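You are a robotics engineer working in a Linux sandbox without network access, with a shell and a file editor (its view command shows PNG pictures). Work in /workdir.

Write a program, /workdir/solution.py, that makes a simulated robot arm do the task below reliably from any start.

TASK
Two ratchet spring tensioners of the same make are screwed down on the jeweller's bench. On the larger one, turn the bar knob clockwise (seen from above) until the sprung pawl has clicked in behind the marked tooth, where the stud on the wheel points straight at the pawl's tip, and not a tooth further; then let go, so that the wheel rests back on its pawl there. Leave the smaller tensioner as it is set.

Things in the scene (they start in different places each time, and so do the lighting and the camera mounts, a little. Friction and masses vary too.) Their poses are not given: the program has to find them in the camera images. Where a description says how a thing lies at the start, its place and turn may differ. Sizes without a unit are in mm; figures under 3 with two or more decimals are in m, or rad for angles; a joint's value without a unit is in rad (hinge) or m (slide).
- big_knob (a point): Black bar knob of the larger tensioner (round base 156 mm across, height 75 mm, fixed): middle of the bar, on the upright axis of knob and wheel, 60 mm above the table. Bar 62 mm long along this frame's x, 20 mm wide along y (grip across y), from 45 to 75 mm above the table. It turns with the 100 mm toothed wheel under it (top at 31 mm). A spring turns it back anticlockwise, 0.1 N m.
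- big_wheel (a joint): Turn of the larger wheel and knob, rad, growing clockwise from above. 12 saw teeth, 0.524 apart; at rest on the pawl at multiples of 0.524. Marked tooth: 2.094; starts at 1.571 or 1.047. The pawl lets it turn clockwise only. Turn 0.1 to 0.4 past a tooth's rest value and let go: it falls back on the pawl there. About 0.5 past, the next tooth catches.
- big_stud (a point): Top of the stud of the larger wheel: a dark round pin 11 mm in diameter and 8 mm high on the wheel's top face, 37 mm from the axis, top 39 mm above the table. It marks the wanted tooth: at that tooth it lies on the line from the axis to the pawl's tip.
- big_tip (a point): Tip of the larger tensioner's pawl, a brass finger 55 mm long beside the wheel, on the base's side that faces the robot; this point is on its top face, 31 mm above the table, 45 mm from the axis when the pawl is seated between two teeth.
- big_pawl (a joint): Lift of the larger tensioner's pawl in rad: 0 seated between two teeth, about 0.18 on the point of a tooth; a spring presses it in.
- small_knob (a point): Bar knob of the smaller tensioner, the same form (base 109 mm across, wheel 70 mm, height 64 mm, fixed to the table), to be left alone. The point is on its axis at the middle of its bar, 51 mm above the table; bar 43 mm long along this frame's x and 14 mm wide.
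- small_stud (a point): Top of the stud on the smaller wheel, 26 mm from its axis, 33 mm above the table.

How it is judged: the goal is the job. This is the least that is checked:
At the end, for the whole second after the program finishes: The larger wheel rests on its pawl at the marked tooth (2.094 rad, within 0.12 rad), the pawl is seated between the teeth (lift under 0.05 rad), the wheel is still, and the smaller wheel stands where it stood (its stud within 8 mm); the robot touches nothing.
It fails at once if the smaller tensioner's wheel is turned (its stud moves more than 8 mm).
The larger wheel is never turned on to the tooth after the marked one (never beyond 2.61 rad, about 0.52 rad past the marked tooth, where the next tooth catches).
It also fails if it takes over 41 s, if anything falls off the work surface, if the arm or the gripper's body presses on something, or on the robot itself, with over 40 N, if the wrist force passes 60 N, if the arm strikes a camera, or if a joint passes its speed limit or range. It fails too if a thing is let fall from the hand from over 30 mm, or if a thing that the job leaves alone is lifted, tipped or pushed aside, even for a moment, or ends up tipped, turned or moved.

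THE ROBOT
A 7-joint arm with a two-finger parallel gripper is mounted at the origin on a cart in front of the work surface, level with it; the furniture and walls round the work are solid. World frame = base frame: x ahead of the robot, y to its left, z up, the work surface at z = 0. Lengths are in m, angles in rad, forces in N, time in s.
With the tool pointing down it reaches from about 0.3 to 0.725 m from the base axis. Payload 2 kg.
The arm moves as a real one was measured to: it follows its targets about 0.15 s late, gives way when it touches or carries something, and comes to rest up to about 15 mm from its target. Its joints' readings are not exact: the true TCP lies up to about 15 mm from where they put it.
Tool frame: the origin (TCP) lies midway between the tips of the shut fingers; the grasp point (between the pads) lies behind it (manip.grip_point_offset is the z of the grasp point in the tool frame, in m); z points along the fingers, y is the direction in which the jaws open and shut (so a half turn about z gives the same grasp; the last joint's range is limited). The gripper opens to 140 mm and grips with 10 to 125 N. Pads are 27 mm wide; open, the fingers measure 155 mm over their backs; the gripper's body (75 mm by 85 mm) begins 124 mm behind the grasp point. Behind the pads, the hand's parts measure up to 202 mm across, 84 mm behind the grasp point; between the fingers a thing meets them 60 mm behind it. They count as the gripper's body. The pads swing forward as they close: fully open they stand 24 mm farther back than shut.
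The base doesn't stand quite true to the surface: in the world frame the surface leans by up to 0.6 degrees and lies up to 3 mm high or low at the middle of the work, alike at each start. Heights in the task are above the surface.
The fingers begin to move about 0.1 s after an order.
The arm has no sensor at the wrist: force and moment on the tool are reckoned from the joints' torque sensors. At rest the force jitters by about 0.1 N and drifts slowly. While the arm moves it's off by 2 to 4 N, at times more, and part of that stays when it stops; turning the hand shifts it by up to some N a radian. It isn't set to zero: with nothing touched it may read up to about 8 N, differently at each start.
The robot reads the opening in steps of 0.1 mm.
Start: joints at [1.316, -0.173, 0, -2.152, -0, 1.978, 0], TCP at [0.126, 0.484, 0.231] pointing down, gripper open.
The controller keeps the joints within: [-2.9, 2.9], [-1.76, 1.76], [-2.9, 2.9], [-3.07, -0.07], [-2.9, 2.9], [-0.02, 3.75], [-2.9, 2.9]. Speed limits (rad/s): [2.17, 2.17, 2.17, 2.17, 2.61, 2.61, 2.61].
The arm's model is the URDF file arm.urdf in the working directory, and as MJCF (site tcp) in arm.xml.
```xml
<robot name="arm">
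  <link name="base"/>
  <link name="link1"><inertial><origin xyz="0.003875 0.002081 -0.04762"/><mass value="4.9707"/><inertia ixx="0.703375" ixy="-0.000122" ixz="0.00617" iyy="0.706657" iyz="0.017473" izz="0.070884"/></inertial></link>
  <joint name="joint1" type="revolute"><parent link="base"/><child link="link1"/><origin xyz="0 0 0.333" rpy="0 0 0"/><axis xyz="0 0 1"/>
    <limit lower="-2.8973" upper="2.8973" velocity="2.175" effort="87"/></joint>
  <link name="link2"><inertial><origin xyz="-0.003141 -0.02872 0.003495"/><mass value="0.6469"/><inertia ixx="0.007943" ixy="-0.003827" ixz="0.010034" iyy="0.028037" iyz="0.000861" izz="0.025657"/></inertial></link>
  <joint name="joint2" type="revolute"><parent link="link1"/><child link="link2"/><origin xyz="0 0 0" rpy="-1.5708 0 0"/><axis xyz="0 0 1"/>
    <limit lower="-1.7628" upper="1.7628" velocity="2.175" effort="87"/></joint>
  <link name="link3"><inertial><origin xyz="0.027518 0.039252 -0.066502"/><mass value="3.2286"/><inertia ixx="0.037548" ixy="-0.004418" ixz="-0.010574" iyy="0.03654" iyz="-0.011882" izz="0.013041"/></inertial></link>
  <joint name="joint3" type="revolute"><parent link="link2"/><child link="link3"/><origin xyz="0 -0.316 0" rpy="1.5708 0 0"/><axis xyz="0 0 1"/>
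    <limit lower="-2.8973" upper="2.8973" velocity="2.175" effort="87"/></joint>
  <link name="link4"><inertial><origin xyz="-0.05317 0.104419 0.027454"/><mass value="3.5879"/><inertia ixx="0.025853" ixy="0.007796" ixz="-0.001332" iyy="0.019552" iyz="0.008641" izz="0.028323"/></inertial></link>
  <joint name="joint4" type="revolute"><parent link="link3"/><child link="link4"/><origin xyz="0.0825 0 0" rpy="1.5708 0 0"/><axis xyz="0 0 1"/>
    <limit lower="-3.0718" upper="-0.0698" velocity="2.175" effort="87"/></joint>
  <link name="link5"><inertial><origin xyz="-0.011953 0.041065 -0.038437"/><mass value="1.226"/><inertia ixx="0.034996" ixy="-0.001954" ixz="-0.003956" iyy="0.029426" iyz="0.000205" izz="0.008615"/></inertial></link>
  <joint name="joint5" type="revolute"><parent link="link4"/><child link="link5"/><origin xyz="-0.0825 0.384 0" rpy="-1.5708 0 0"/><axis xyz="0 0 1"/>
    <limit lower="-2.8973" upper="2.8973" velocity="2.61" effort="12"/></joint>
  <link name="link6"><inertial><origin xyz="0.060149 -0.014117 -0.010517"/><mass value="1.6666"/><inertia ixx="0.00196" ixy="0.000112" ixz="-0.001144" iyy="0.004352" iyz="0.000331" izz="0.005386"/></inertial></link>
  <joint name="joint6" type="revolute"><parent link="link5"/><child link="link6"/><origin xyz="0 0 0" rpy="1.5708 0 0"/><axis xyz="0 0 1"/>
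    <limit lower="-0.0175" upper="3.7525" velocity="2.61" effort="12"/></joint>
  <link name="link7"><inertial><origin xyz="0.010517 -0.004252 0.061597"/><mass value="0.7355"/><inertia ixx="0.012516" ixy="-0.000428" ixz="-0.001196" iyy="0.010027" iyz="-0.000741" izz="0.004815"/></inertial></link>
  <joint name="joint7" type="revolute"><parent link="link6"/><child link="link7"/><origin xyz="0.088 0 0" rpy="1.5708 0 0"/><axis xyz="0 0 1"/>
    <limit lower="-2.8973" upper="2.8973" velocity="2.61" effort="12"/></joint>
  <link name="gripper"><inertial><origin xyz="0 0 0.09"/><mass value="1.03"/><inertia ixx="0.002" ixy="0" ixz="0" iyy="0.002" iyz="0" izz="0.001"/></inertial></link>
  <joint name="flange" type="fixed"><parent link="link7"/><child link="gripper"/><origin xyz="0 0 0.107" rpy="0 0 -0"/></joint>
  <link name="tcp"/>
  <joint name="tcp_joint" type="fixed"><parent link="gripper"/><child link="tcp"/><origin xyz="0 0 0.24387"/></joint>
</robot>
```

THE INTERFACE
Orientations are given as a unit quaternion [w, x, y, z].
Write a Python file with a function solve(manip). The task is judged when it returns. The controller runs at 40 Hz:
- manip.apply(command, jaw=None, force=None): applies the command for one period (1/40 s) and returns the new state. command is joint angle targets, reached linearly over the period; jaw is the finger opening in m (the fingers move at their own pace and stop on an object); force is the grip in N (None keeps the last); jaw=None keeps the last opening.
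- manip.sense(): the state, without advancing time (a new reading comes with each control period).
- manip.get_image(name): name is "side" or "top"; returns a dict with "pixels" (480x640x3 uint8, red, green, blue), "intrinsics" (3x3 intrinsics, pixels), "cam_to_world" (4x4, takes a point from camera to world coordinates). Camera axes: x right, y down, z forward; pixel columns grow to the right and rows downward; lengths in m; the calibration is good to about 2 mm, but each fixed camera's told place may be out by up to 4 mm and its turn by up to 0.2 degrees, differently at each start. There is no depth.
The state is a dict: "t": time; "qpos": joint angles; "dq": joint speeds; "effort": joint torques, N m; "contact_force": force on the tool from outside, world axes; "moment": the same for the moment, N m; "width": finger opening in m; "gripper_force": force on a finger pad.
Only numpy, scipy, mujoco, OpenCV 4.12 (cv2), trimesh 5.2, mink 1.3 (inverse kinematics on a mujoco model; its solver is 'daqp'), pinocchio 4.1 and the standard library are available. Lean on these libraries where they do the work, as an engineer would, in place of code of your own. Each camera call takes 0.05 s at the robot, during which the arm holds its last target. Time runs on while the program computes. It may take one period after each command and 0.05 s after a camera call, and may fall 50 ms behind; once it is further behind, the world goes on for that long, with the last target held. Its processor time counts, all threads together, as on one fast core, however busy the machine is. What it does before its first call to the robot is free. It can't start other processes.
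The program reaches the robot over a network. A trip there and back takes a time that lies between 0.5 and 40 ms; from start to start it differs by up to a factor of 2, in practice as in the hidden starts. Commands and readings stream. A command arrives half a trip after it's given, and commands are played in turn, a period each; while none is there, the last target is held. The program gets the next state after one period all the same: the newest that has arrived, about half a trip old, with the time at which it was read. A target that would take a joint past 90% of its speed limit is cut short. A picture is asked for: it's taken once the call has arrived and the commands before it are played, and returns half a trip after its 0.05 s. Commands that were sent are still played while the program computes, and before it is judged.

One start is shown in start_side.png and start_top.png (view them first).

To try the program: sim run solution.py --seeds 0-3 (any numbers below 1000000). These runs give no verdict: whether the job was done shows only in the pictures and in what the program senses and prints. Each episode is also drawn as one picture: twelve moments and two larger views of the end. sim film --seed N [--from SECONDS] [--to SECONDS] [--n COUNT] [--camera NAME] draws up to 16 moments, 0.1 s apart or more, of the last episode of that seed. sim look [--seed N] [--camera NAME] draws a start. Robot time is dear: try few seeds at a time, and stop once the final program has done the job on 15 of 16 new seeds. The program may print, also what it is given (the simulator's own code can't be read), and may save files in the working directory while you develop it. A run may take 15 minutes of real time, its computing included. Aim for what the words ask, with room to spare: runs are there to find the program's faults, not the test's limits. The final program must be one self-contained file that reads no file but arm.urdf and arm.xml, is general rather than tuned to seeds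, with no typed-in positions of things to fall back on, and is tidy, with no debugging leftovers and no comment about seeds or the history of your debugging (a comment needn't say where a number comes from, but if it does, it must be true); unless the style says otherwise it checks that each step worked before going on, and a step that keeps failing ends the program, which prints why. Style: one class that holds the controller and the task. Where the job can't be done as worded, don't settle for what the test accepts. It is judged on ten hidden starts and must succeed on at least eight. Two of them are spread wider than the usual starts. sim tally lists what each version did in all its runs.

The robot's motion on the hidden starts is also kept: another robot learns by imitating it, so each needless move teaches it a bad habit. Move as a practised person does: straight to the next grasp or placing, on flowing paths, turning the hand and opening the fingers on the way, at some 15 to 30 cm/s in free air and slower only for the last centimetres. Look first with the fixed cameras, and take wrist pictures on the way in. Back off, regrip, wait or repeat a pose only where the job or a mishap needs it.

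View /workdir/start_side.png

View /workdir/start_top.png

```bash
cd /workdir; ls -la; cat arm.xml; sim --help; nproc
```

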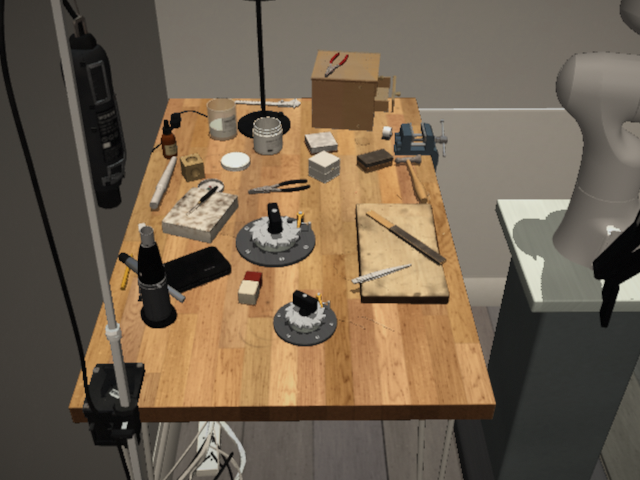

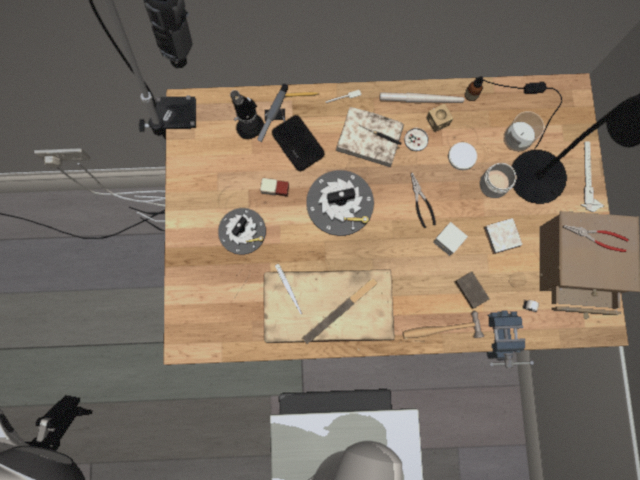

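```text
total 824
drwxr-xr-x  3 agent agent   4096 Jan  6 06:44 .
drwxr-xr-x 23 root  root    4096 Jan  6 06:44 ..
-rw-r--r--  1 agent agent   3564 Jan  1  1970 arm.urdf
-rw-r--r--  1 agent agent   2537 Jan  1  1970 arm.xml
drwxr-xr-x  2 agent agent   4096 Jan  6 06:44 pics
-rw-r--r--  1 agent agent 365221 Jan  1  1970 start_side.png
-rw-r--r--  1 agent agent 451612 Jan  1  1970 start_top.png
<mujoco model="arm">
  <compiler angle="radian" eulerseq="XYZ"/>
  <worldbody>
    <body name="link1" pos="0 0 0.333" euler="0 0 0">
      <joint name="joint1" axis="0 0 1" range="-2.8973 2.8973" armature="0.135"/>
      <inertial pos="0.003875 0.002081 -0.04762" mass="4.9707" fullinertia="0.703375 0.706657 0.070884 -0.000122 0.00617 0.017473"/>
      <body name="link2" pos="0 0 0" euler="-1.5708 0 0">
        <joint name="joint2" axis="0 0 1" range="-1.7628 1.7628" armature="0.271"/>
        <inertial pos="-0.003141 -0.02872 0.003495" mass="0.6469" fullinertia="0.007943 0.028037 0.025657 -0.003827 0.010034 0.000861"/>
        <body name="link3" pos="0 -0.316 0" euler="1.5708 0 0">
          <joint name="joint3" axis="0 0 1" range="-2.8973 2.8973" armature="0.0984"/>
          <inertial pos="0.027518 0.039252 -0.066502" mass="3.2286" fullinertia="0.037548 0.03654 0.013041 -0.004418 -0.010574 -0.011882"/>
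          <body name="link4" pos="0.0825 0 0" euler="1.5708 0 0">
            <joint name="joint4" axis="0 0 1" range="-3.0718 -0.0698" armature="0.0771"/>
            <inertial pos="-0.05317 0.104419 0.027454" mass="3.5879" fullinertia="0.025853 0.019552 0.028323 0.007796 -0.001332 0.008641"/>
            <body name="link5" pos="-0.0825 0.384 0" euler="-1.5708 0 0">
              <joint name="joint5" axis="0 0 1" range="-2.8973 2.8973" armature="0.0378"/>
              <inertial pos="-0.011953 0.041065 -0.038437" mass="1.226" fullinertia="0.034996 0.029426 0.008615 -0.001954 -0.003956 0.000205"/>
              <body name="link6" pos="0 0 0" euler="1.5708 0 0">
                <joint name="joint6" axis="0 0 1" range="-0.0175 3.7525" armature="0.0402"/>
                <inertial pos="0.060149 -0.014117 -0.010517" mass="1.6666" fullinertia="0.00196 0.004352 0.005386 0.000112 -0.001144 0.000331"/>
                <body name="link7" pos="0.088 0 0" euler="1.5708 0 0">
                  <joint name="joint7" axis="0 0 1" range="-2.8973 2.8973" armature="0.0228"/>
                  <inertial pos="0.010517 -0.004252 0.061597" mass="0.7355" fullinertia="0.012516 0.010027 0.004815 -0.000428 -0.001196 -0.000741"/>
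                  <body name="gripper" pos="0 0 0.107" euler="0 0 -0">
                    <inertial pos="0 0 0.090" mass="1.03" diaginertia="0.002 0.002 0.001"/>
                    <site name="tcp" pos="0 0 0.24387"/>
                  </body>
                </body>
              </body>
            </body>
          </body>
        </body>
      </body>
    </body>
  </worldbody>
</mujoco>usage: sim [-h] {run,look,film,tally} ...

positional arguments:
  {run,look,film,tally}

options:
  -h, --help            show this help message and exit
4
```

```bash
cd /workdir; for c in run look film tally; do sim $c --help; done; ls pics
python -c "
import cv2
a=cv2.imread('start_top.png')[160:270,205:390];b=cv2.imread('start_side.png')[190:350,220:350]
cv2.imwrite('/tmp/a.png',cv2.resize(a,None,fx=7,fy=7,interpolation=cv2.INTER_CUBIC));cv2.imwrite('/tmp/b.png',cv2.resize(b,None,fx=7,fy=7,interpolation=cv2.INTER_CUBIC))"
```

View /tmp/a.png

View /tmp/b.png

```text
usage: sim run [-h] [--seeds SEEDS] [--film] program

positional arguments:
  program

options:
  -h, --help     show this help message and exit
  --seeds SEEDS
  --film
usage: sim look [-h] [--seed SEED] [--camera CAMERA]

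options:
  -h, --help       show this help message and exit
  --seed SEED
  --camera CAMERA
usage: sim film [-h] [--seed SEED] [--from START] [--to STOP] [--n N]
                [--camera CAMERA]

options:
  -h, --help       show this help message and exit
  --seed SEED
  --from START
  --to STOP
  --n N
  --camera CAMERA
usage: sim tally [-h] [program]

positional arguments:
  program

options:
  -h, --help  show this help message and exit
```

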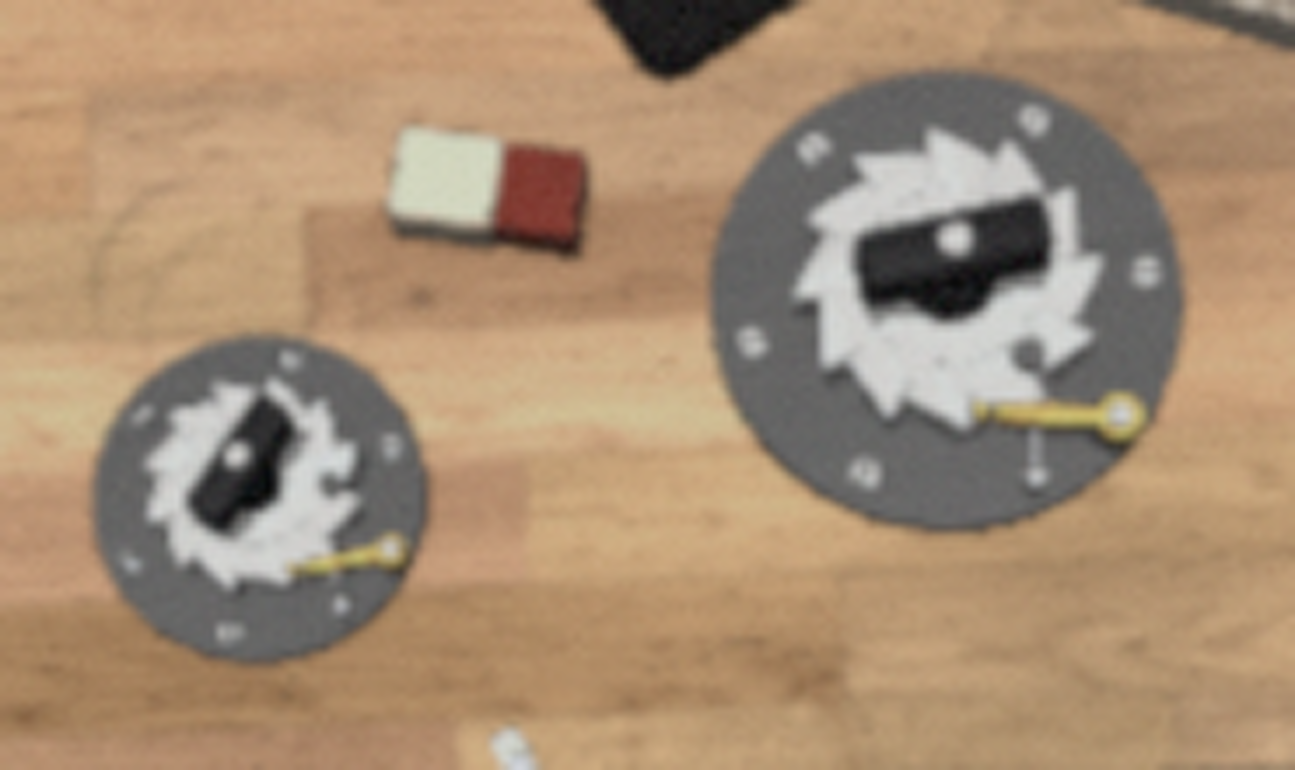

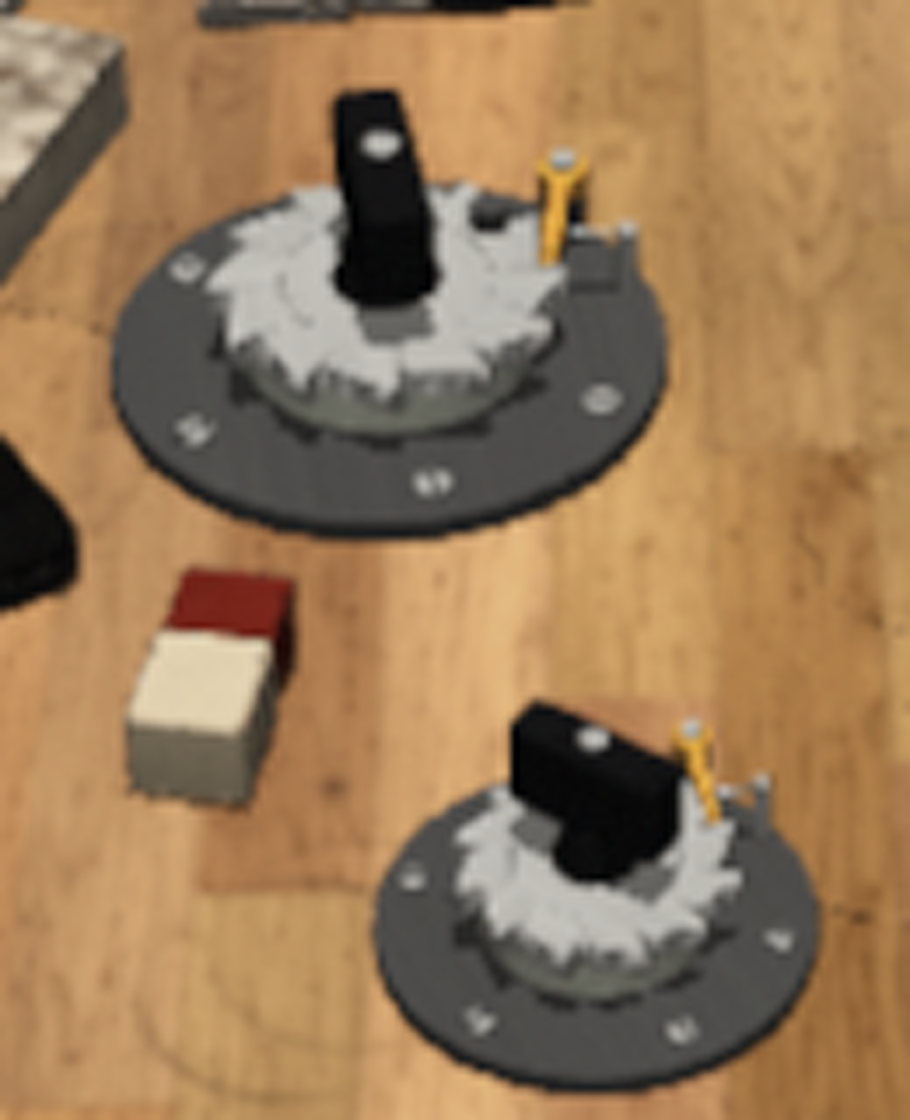

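```bash
cd /workdir; mkdir -p data; cat > cap.py <<'E'
import pickle,time,os,numpy as np
def solve(manip):
    d={n:manip.get_image(n) for n in('top','side')}
    d['s']=manip.sense()
    k=len(os.listdir('data'))
    pickle.dump(d,open('data/c_%d.pkl'%int(d['top']['pixels'].sum()),'wb'))
    print(int(d['top']['pixels'].sum()),manip.grip_point_offset,[a for a in dir(manip) if a[0]!='_'],d['s'])
    for n in('top','side'): print(d[n]['intrinsics'],d[n]['cam_to_world'])
E
time sim run cap.py --seeds 0-7; ls data pics
```

```text
seed 0: ran (1.41 s)
  peaks (forces smoothed over 0.04 s; joint_speed as a share of its limit): {'wrist_N': 0.07, 'joint_speed': 0.0}
  printed:
    123147153 -0.0188 ['Unreachable', 'apply', 'get_image', 'grip_point_offset', 'sense'] {'t': 0.1083, 'qpos': array([ 1.31597915e+00, -1.70857843e-01,  2.45584360e-05, -2.15158284e+00,
           -6.78033263e-06,  1.97850518e+00,  9.16970711e-06]), 'dq': array([-0.00021034, -0.00166358, -0.00115619, -0.0002206 ,  0.00054314,
            0.00166785,  0.00021561]), 'effort': array([  0.99214053, -27.54339908,   0.75129367,  24.84320023,
             1.13544536,   2.31608482,  -0.19977226]), 'contact_force': array([ 2.31352145,  1.65522909, -2.66991252]), 'moment': array([ 0.19643397, -0.52826242, -0.13273404]), 'gripper_force': 0.0, 'width': 0.14003900000000002}
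    [[611.94438218   0.         314.91489707]
     [  0.         611.94438218 237.87302362]
     [  0.           0.           1.        ]] [[-0.00269407 -0.97666059  0.21477156  0.25197573]
     [-0.99998578  0.00164264 -0.00507391  0.08484378]
     [ 0.00460269 -0.21478218 -0.97665113  1.35224919]
     [ 0.          0.          0.          1.        ]]
    [[722.76567291   0.         319.10140898]
     [  0.         722.76567291 239.02206277]
     [  0.           0.           1.        ]] [[-0.99918343  0.03069094 -0.02627803  0.55061602]
     [ 0.0394068   0.59666359 -0.80152334  1.11403318]
     [-0.00892036 -0.80190437 -0.59738581  0.86469663]
     [ 0.          0.          0.          1.        ]]
seed 1: ran (1.41 s)
  peaks (forces smoothed over 0.04 s; joint_speed as a share of its limit): {'wrist_N': 0.07, 'joint_speed': 0.0}
  printed:
    119216485 -0.0188 ['Unreachable', 'apply', 'get_image', 'grip_point_offset', 'sense'] {'t': 0.1083, 'qpos': array([ 1.31597726e+00, -1.70831363e-01,  6.51792817e-06, -2.15159483e+00,
            4.61956361e-06,  1.97847793e+00, -2.50001908e-05]), 'dq': array([ 1.35517688e-03, -2.77001080e-03, -2.26652011e-03, -2.08119612e-03,
           -3.02596312e-03,  8.12537518e-05, -1.31581893e-03]), 'effort': array([  0.27631637, -26.27276569,   0.10212246,  25.4159716 ,
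             0.65291062,   3.21930696,  -0.15767859]), 'contact_force': array([-0.31002313, -3.51834379, -0.64824526]), 'moment': array([-0.1516045 ,  0.05328817, -0.10160889]), 'gripper_force': 0.0, 'width': 0.14003900000000002}
    [[611.94438218   0.         314.91489707]
     [  0.         611.94438218 237.87302362]
     [  0.           0.           1.        ]] [[-0.01901921 -0.98147475  0.19064521  0.25421742]
     [-0.99978882  0.0171853  -0.01126835  0.07338859]
     [ 0.00778331 -0.19081926 -0.98159433  1.3493854 ]
     [ 0.          0.          0.          1.        ]]
    [[722.76567291   0.         319.10140898]
     [  0.         722.76567291 239.02206277]
     [  0.           0.           1.        ]] [[-0.99850351  0.03678924 -0.04046359  0.568207  ]
     [ 0.05450019  0.60817748 -0.79192795  1.11930935]
     [-0.00452538 -0.79294811 -0.60927237  0.88759195]
     [ 0.          0.          0.          1.        ]]
seed 2: ran (1.41 s)
  peaks (forces smoothed over 0.04 s; joint_speed as a share of its limit): {'wrist_N': 0.07, 'joint_speed': 0.0}
  printed:
    120835188 -0.0188 ['Unreachable', 'apply', 'get_image', 'grip_point_offset', 'sense'] {'t': 0.1083, 'qpos': array([ 1.31601081e+00, -1.70898528e-01,  3.07596262e-06, -2.15158661e+00,
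           -3.06662056e-05,  1.97849006e+00, -1.84911465e-05]), 'dq': array([ 0.00071161, -0.00046414, -0.00096318, -0.00151278,  0.00037834,
           -0.00179888, -0.00212389]), 'effort': array([ -0.18092421, -27.75468839,  -0.34925711,  25.71716876,
             0.4295228 ,   2.89724523,  -0.08761403]), 'contact_force': array([-0.38610665, -0.23329987, -2.94537666]), 'moment': array([ 0.0794188 ,  0.22896403, -0.02486673]), 'gripper_force': 0.0, 'width': 0.14003900000000002}
    [[611.94438218   0.         314.91489707]
     [  0.         611.94438218 237.87302362]
     [  0.           0.           1.        ]] [[-2.42971438e-02 -9.77695683e-01  2.08616393e-01  2.38811043e-01]
     [-9.99696243e-01  2.46244448e-02 -1.02844291e-03  6.69096439e-02]
     [-4.13155866e-03 -2.08578013e-01 -9.77997005e-01  1.37608511e+00]
     [ 0.00000000e+00  0.00000000e+00  0.00000000e+00  1.00000000e+00]]
    [[722.76567291   0.         319.10140898]
     [  0.         722.76567291 239.02206277]
     [  0.           0.           1.        ]] [[-0.99882395  0.04082763 -0.02614987  0.57271797]
     [ 0.0456792   0.61164359 -0.7898136   1.113007  ]
     [-0.01625182 -0.79007925 -0.61278924  0.88233362]
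     [ 0.          0.          0.          1.        ]]
seed 3: ran (1.41 s)
  peaks (forces smoothed over 0.04 s; joint_speed as a share of its limit): {'wrist_N': 0.07, 'joint_speed': 0.0}
  printed:
    120666294 -0.0188 ['Unreachable', 'apply', 'get_image', 'grip_point_offset', 'sense'] {'t': 0.1083, 'qpos': array([ 1.31600455e+00, -1.70884164e-01, -2.88400926e-05, -2.15165108e+00,
           -1.09907324e-05,  1.97849513e+00, -2.54957946e-05]), 'dq': array([-4.50932492e-05,  1.30875838e-03, -6.45186903e-04, -4.00599728e-04,
            1.95388033e-03,  1.61509346e-03, -3.62464155e-03]), 'effort': array([  0.35672789, -25.04558381,   0.15128494,  22.76622515,
             0.75401873,   2.12176663,  -0.09726834]), 'contact_force': array([1.11554635, 1.09926368, 2.37795765]), 'moment': array([ 0.15444324, -0.10913616, -0.01069164]), 'gripper_force': 0.0, 'width': 0.14003900000000002}
    [[611.94438218   0.         314.91489707]
     [  0.         611.94438218 237.87302362]
     [  0.           0.           1.        ]] [[ 1.86402074e-02 -9.80128133e-01  1.97487686e-01  2.54280907e-01]
     [-9.99821334e-01 -1.88926664e-02  6.05826437e-04  6.63433598e-02]
     [ 3.13728144e-03 -1.97463695e-01 -9.80305180e-01  1.37138228e+00]
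     [ 0.00000000e+00  0.00000000e+00  0.00000000e+00  1.00000000e+00]]
    [[722.76567291   0.         319.10140898]
     [  0.         722.76567291 239.02206277]
     [  0.           0.           1.        ]] [[-0.99970849 -0.0166994  -0.01743735  0.55031417]
     [ 0.00337746  0.6183957  -0.78585963  1.10964514]
     [ 0.02390656 -0.78568944 -0.61815903  0.87875505]
     [ 0.          0.          0.          1.        ]]
seed 4: ran (1.41 s)
  peaks (forces smoothed over 0.04 s; joint_speed as a share of its limit): {'wrist_N': 0.07, 'joint_speed': 0.0}
  printed:
    115288179 -0.0188 ['Unreachable', 'apply', 'get_image', 'grip_point_offset', 'sense'] {'t': 0.1083, 'qpos': array([ 1.31598118e+00, -1.70869788e-01,  2.66539165e-07, -2.15160497e+00,
           -8.62270351e-07,  1.97849801e+00,  6.17694716e-06]), 'dq': array([ 1.99675431e-03,  2.07876943e-03,  2.67069939e-05, -1.51724208e-03,
            2.85557626e-03,  2.50889749e-03,  2.48026220e-03]), 'effort': array([ -1.70629937, -26.64479303,  -1.89306367,  25.51162169,
            -0.25796131,   3.35677599,  -0.32847034]), 'contact_force': array([-4.36343363, -1.45286867, -0.82605874]), 'moment': array([-0.19027958,  0.68462802, -0.25820714]), 'gripper_force': 0.0, 'width': 0.14003900000000002}
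    [[611.94438218   0.         314.91489707]
     [  0.         611.94438218 237.87302362]
     [  0.           0.           1.        ]] [[-0.06949219 -0.97384756  0.21631406  0.25599024]
     [-0.99757924  0.06839216 -0.01257633  0.07187724]
     [-0.00254676 -0.21666437 -0.97624283  1.34685731]
     [ 0.          0.          0.          1.        ]]
    [[722.76567291   0.         319.10140898]
     [  0.         722.76567291 239.02206277]
     [  0.           0.           1.        ]] [[-0.9997009  -0.01810931 -0.01643647  0.557318  ]
     [ 0.0022702   0.60046047 -0.79965122  1.12127008]
     [ 0.02435059 -0.79944936 -0.60023976  0.88812229]
     [ 0.          0.          0.          1.        ]]
seed 5: ran (1.41 s)
  peaks (forces smoothed over 0.04 s; joint_speed as a share of its limit): {'wrist_N': 0.07, 'joint_speed': 0.0}
  printed:
    113633710 -0.0188 ['Unreachable', 'apply', 'get_image', 'grip_point_offset', 'sense'] {'t': 0.1083, 'qpos': array([ 1.31600291e+00, -1.70895000e-01, -2.29529118e-07, -2.15158855e+00,
            2.73016789e-05,  1.97849090e+00,  3.48355312e-05]), 'dq': array([-0.00019579, -0.0004743 , -0.00043569,  0.00142592, -0.0014477 ,
            0.00145299, -0.00110179]), 'effort': array([ -0.46914312, -26.84107623,  -0.67791417,  25.50570108,
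             0.87291826,   3.4654528 ,   0.27798323]), 'contact_force': array([-0.73180994, -1.99456958, -0.66224048]), 'moment': array([-0.54392088,  0.07279355,  0.32703177]), 'gripper_force': 0.0, 'width': 0.14003900000000002}
    [[611.94438218   0.         314.91489707]
     [  0.         611.94438218 237.87302362]
     [  0.           0.           1.        ]] [[-3.45639573e-02 -9.74642859e-01  2.21080599e-01  2.29863867e-01]
     [-9.99402442e-01  3.37747159e-02 -7.35034062e-03  7.25226207e-02]
     [-3.02977424e-04 -2.21202547e-01 -9.75227841e-01  1.37634947e+00]
     [ 0.00000000e+00  0.00000000e+00  0.00000000e+00  1.00000000e+00]]
    [[722.76567291   0.         319.10140898]
     [  0.         722.76567291 239.02206277]
     [  0.           0.           1.        ]] [[-0.99735046  0.05525831 -0.04731362  0.58022032]
     [ 0.07130632  0.61381239 -0.78622501  1.10926049]
     [-0.01440378 -0.78751563 -0.61612633  0.87236208]
     [ 0.          0.          0.          1.        ]]
seed 6: ran (1.41 s)
  peaks (forces smoothed over 0.04 s; joint_speed as a share of its limit): {'wrist_N': 0.07, 'joint_speed': 0.0}
  printed:
    109186871 -0.0188 ['Unreachable', 'apply', 'get_image', 'grip_point_offset', 'sense'] {'t': 0.1083, 'qpos': array([ 1.31597755e+00, -1.70870965e-01, -1.61987994e-05, -2.15162470e+00,
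           -1.35587665e-05,  1.97852139e+00, -2.26789622e-05]), 'dq': array([-0.00058002,  0.0021541 ,  0.00016524,  0.0012921 , -0.00233915,
           -0.00085832, -0.00049319]), 'effort': array([ -0.77476177, -26.11889218,  -0.96761666,  23.18693136,
             0.66631308,   1.86623027,   0.26251339]), 'contact_force': array([-0.08239047,  3.1931214 ,  0.07539217]), 'moment': array([ 0.4438691 , -0.01015999,  0.33590668]), 'gripper_force': 0.0, 'width': 0.14003900000000002}
    [[611.94438218   0.         314.91489707]
     [  0.         611.94438218 237.87302362]
     [  0.           0.           1.        ]] [[ 0.05626949 -0.97719549  0.20475038  0.23852686]
     [-0.99837403 -0.05694297  0.00260605  0.053298  ]
     [ 0.00911247 -0.2045641  -0.97881075  1.37585689]
     [ 0.          0.          0.          1.        ]]
    [[722.76567291   0.         319.10140898]
     [  0.         722.76567291 239.02206277]
     [  0.           0.           1.        ]] [[-0.99950146  0.01779696 -0.02607883  0.55434828]
     [ 0.03148059  0.62481181 -0.78014048  1.1071715 ]
     [ 0.00241023 -0.78057253 -0.62506057  0.88735364]
     [ 0.          0.          0.          1.        ]]
seed 7: ran (1.41 s)
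  peaks (forces smoothed over 0.04 s; joint_speed as a share of its limit): {'wrist_N': 0.07, 'joint_speed': 0.0}
  printed:
    104108220 -0.0188 ['Unreachable', 'apply', 'get_image', 'grip_point_offset', 'sense'] {'t': 0.1083, 'qpos': array([ 1.31602633e+00, -1.70866678e-01,  5.76652142e-06, -2.15159769e+00,
            5.39079822e-06,  1.97849885e+00, -2.64951422e-05]), 'dq': array([-0.00223686, -0.00464802, -0.00052193, -0.00194589, -0.00200136,
            0.00133913, -0.00077741]), 'effort': array([  0.57878999, -26.22770697,   0.38599448,  24.79214608,
             0.90055554,   3.00744031,  -0.05848027]), 'contact_force': array([ 0.87290603, -1.89284997,  0.08821636]), 'moment': array([-0.23146453, -0.08866664,  0.019032  ]), 'gripper_force': 0.0, 'width': 0.14003900000000002}
    [[611.94438218   0.         314.91489707]
     [  0.         611.94438218 237.87302362]
     [  0.           0.           1.        ]] [[-0.01625154 -0.98025617  0.19706277  0.25602947]
     [-0.99948151  0.01044767 -0.03045591  0.08335844]
     [ 0.02779575 -0.19745555 -0.9799177   1.34555028]
     [ 0.          0.          0.          1.        ]]
    [[722.76567291   0.         319.10140898]
     [  0.         722.76567291 239.02206277]
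     [  0.           0.           1.        ]] [[-0.99966931 -0.00617043 -0.0249639   0.55288578]
     [ 0.01622506  0.60180676 -0.79847691  1.09388013]
     [ 0.01995039 -0.7986179  -0.60150763  0.85779461]
     [ 0.          0.          0.          1.        ]]
8 run
data:
c_104108220.pkl
c_109186871.pkl
c_113633710.pkl
c_115288179.pkl
c_119216485.pkl
c_120666294.pkl
c_120835188.pkl
c_123147153.pkl

pics:

real	0m30.742s
user	0m0.027s
sys	0m0.020s
```

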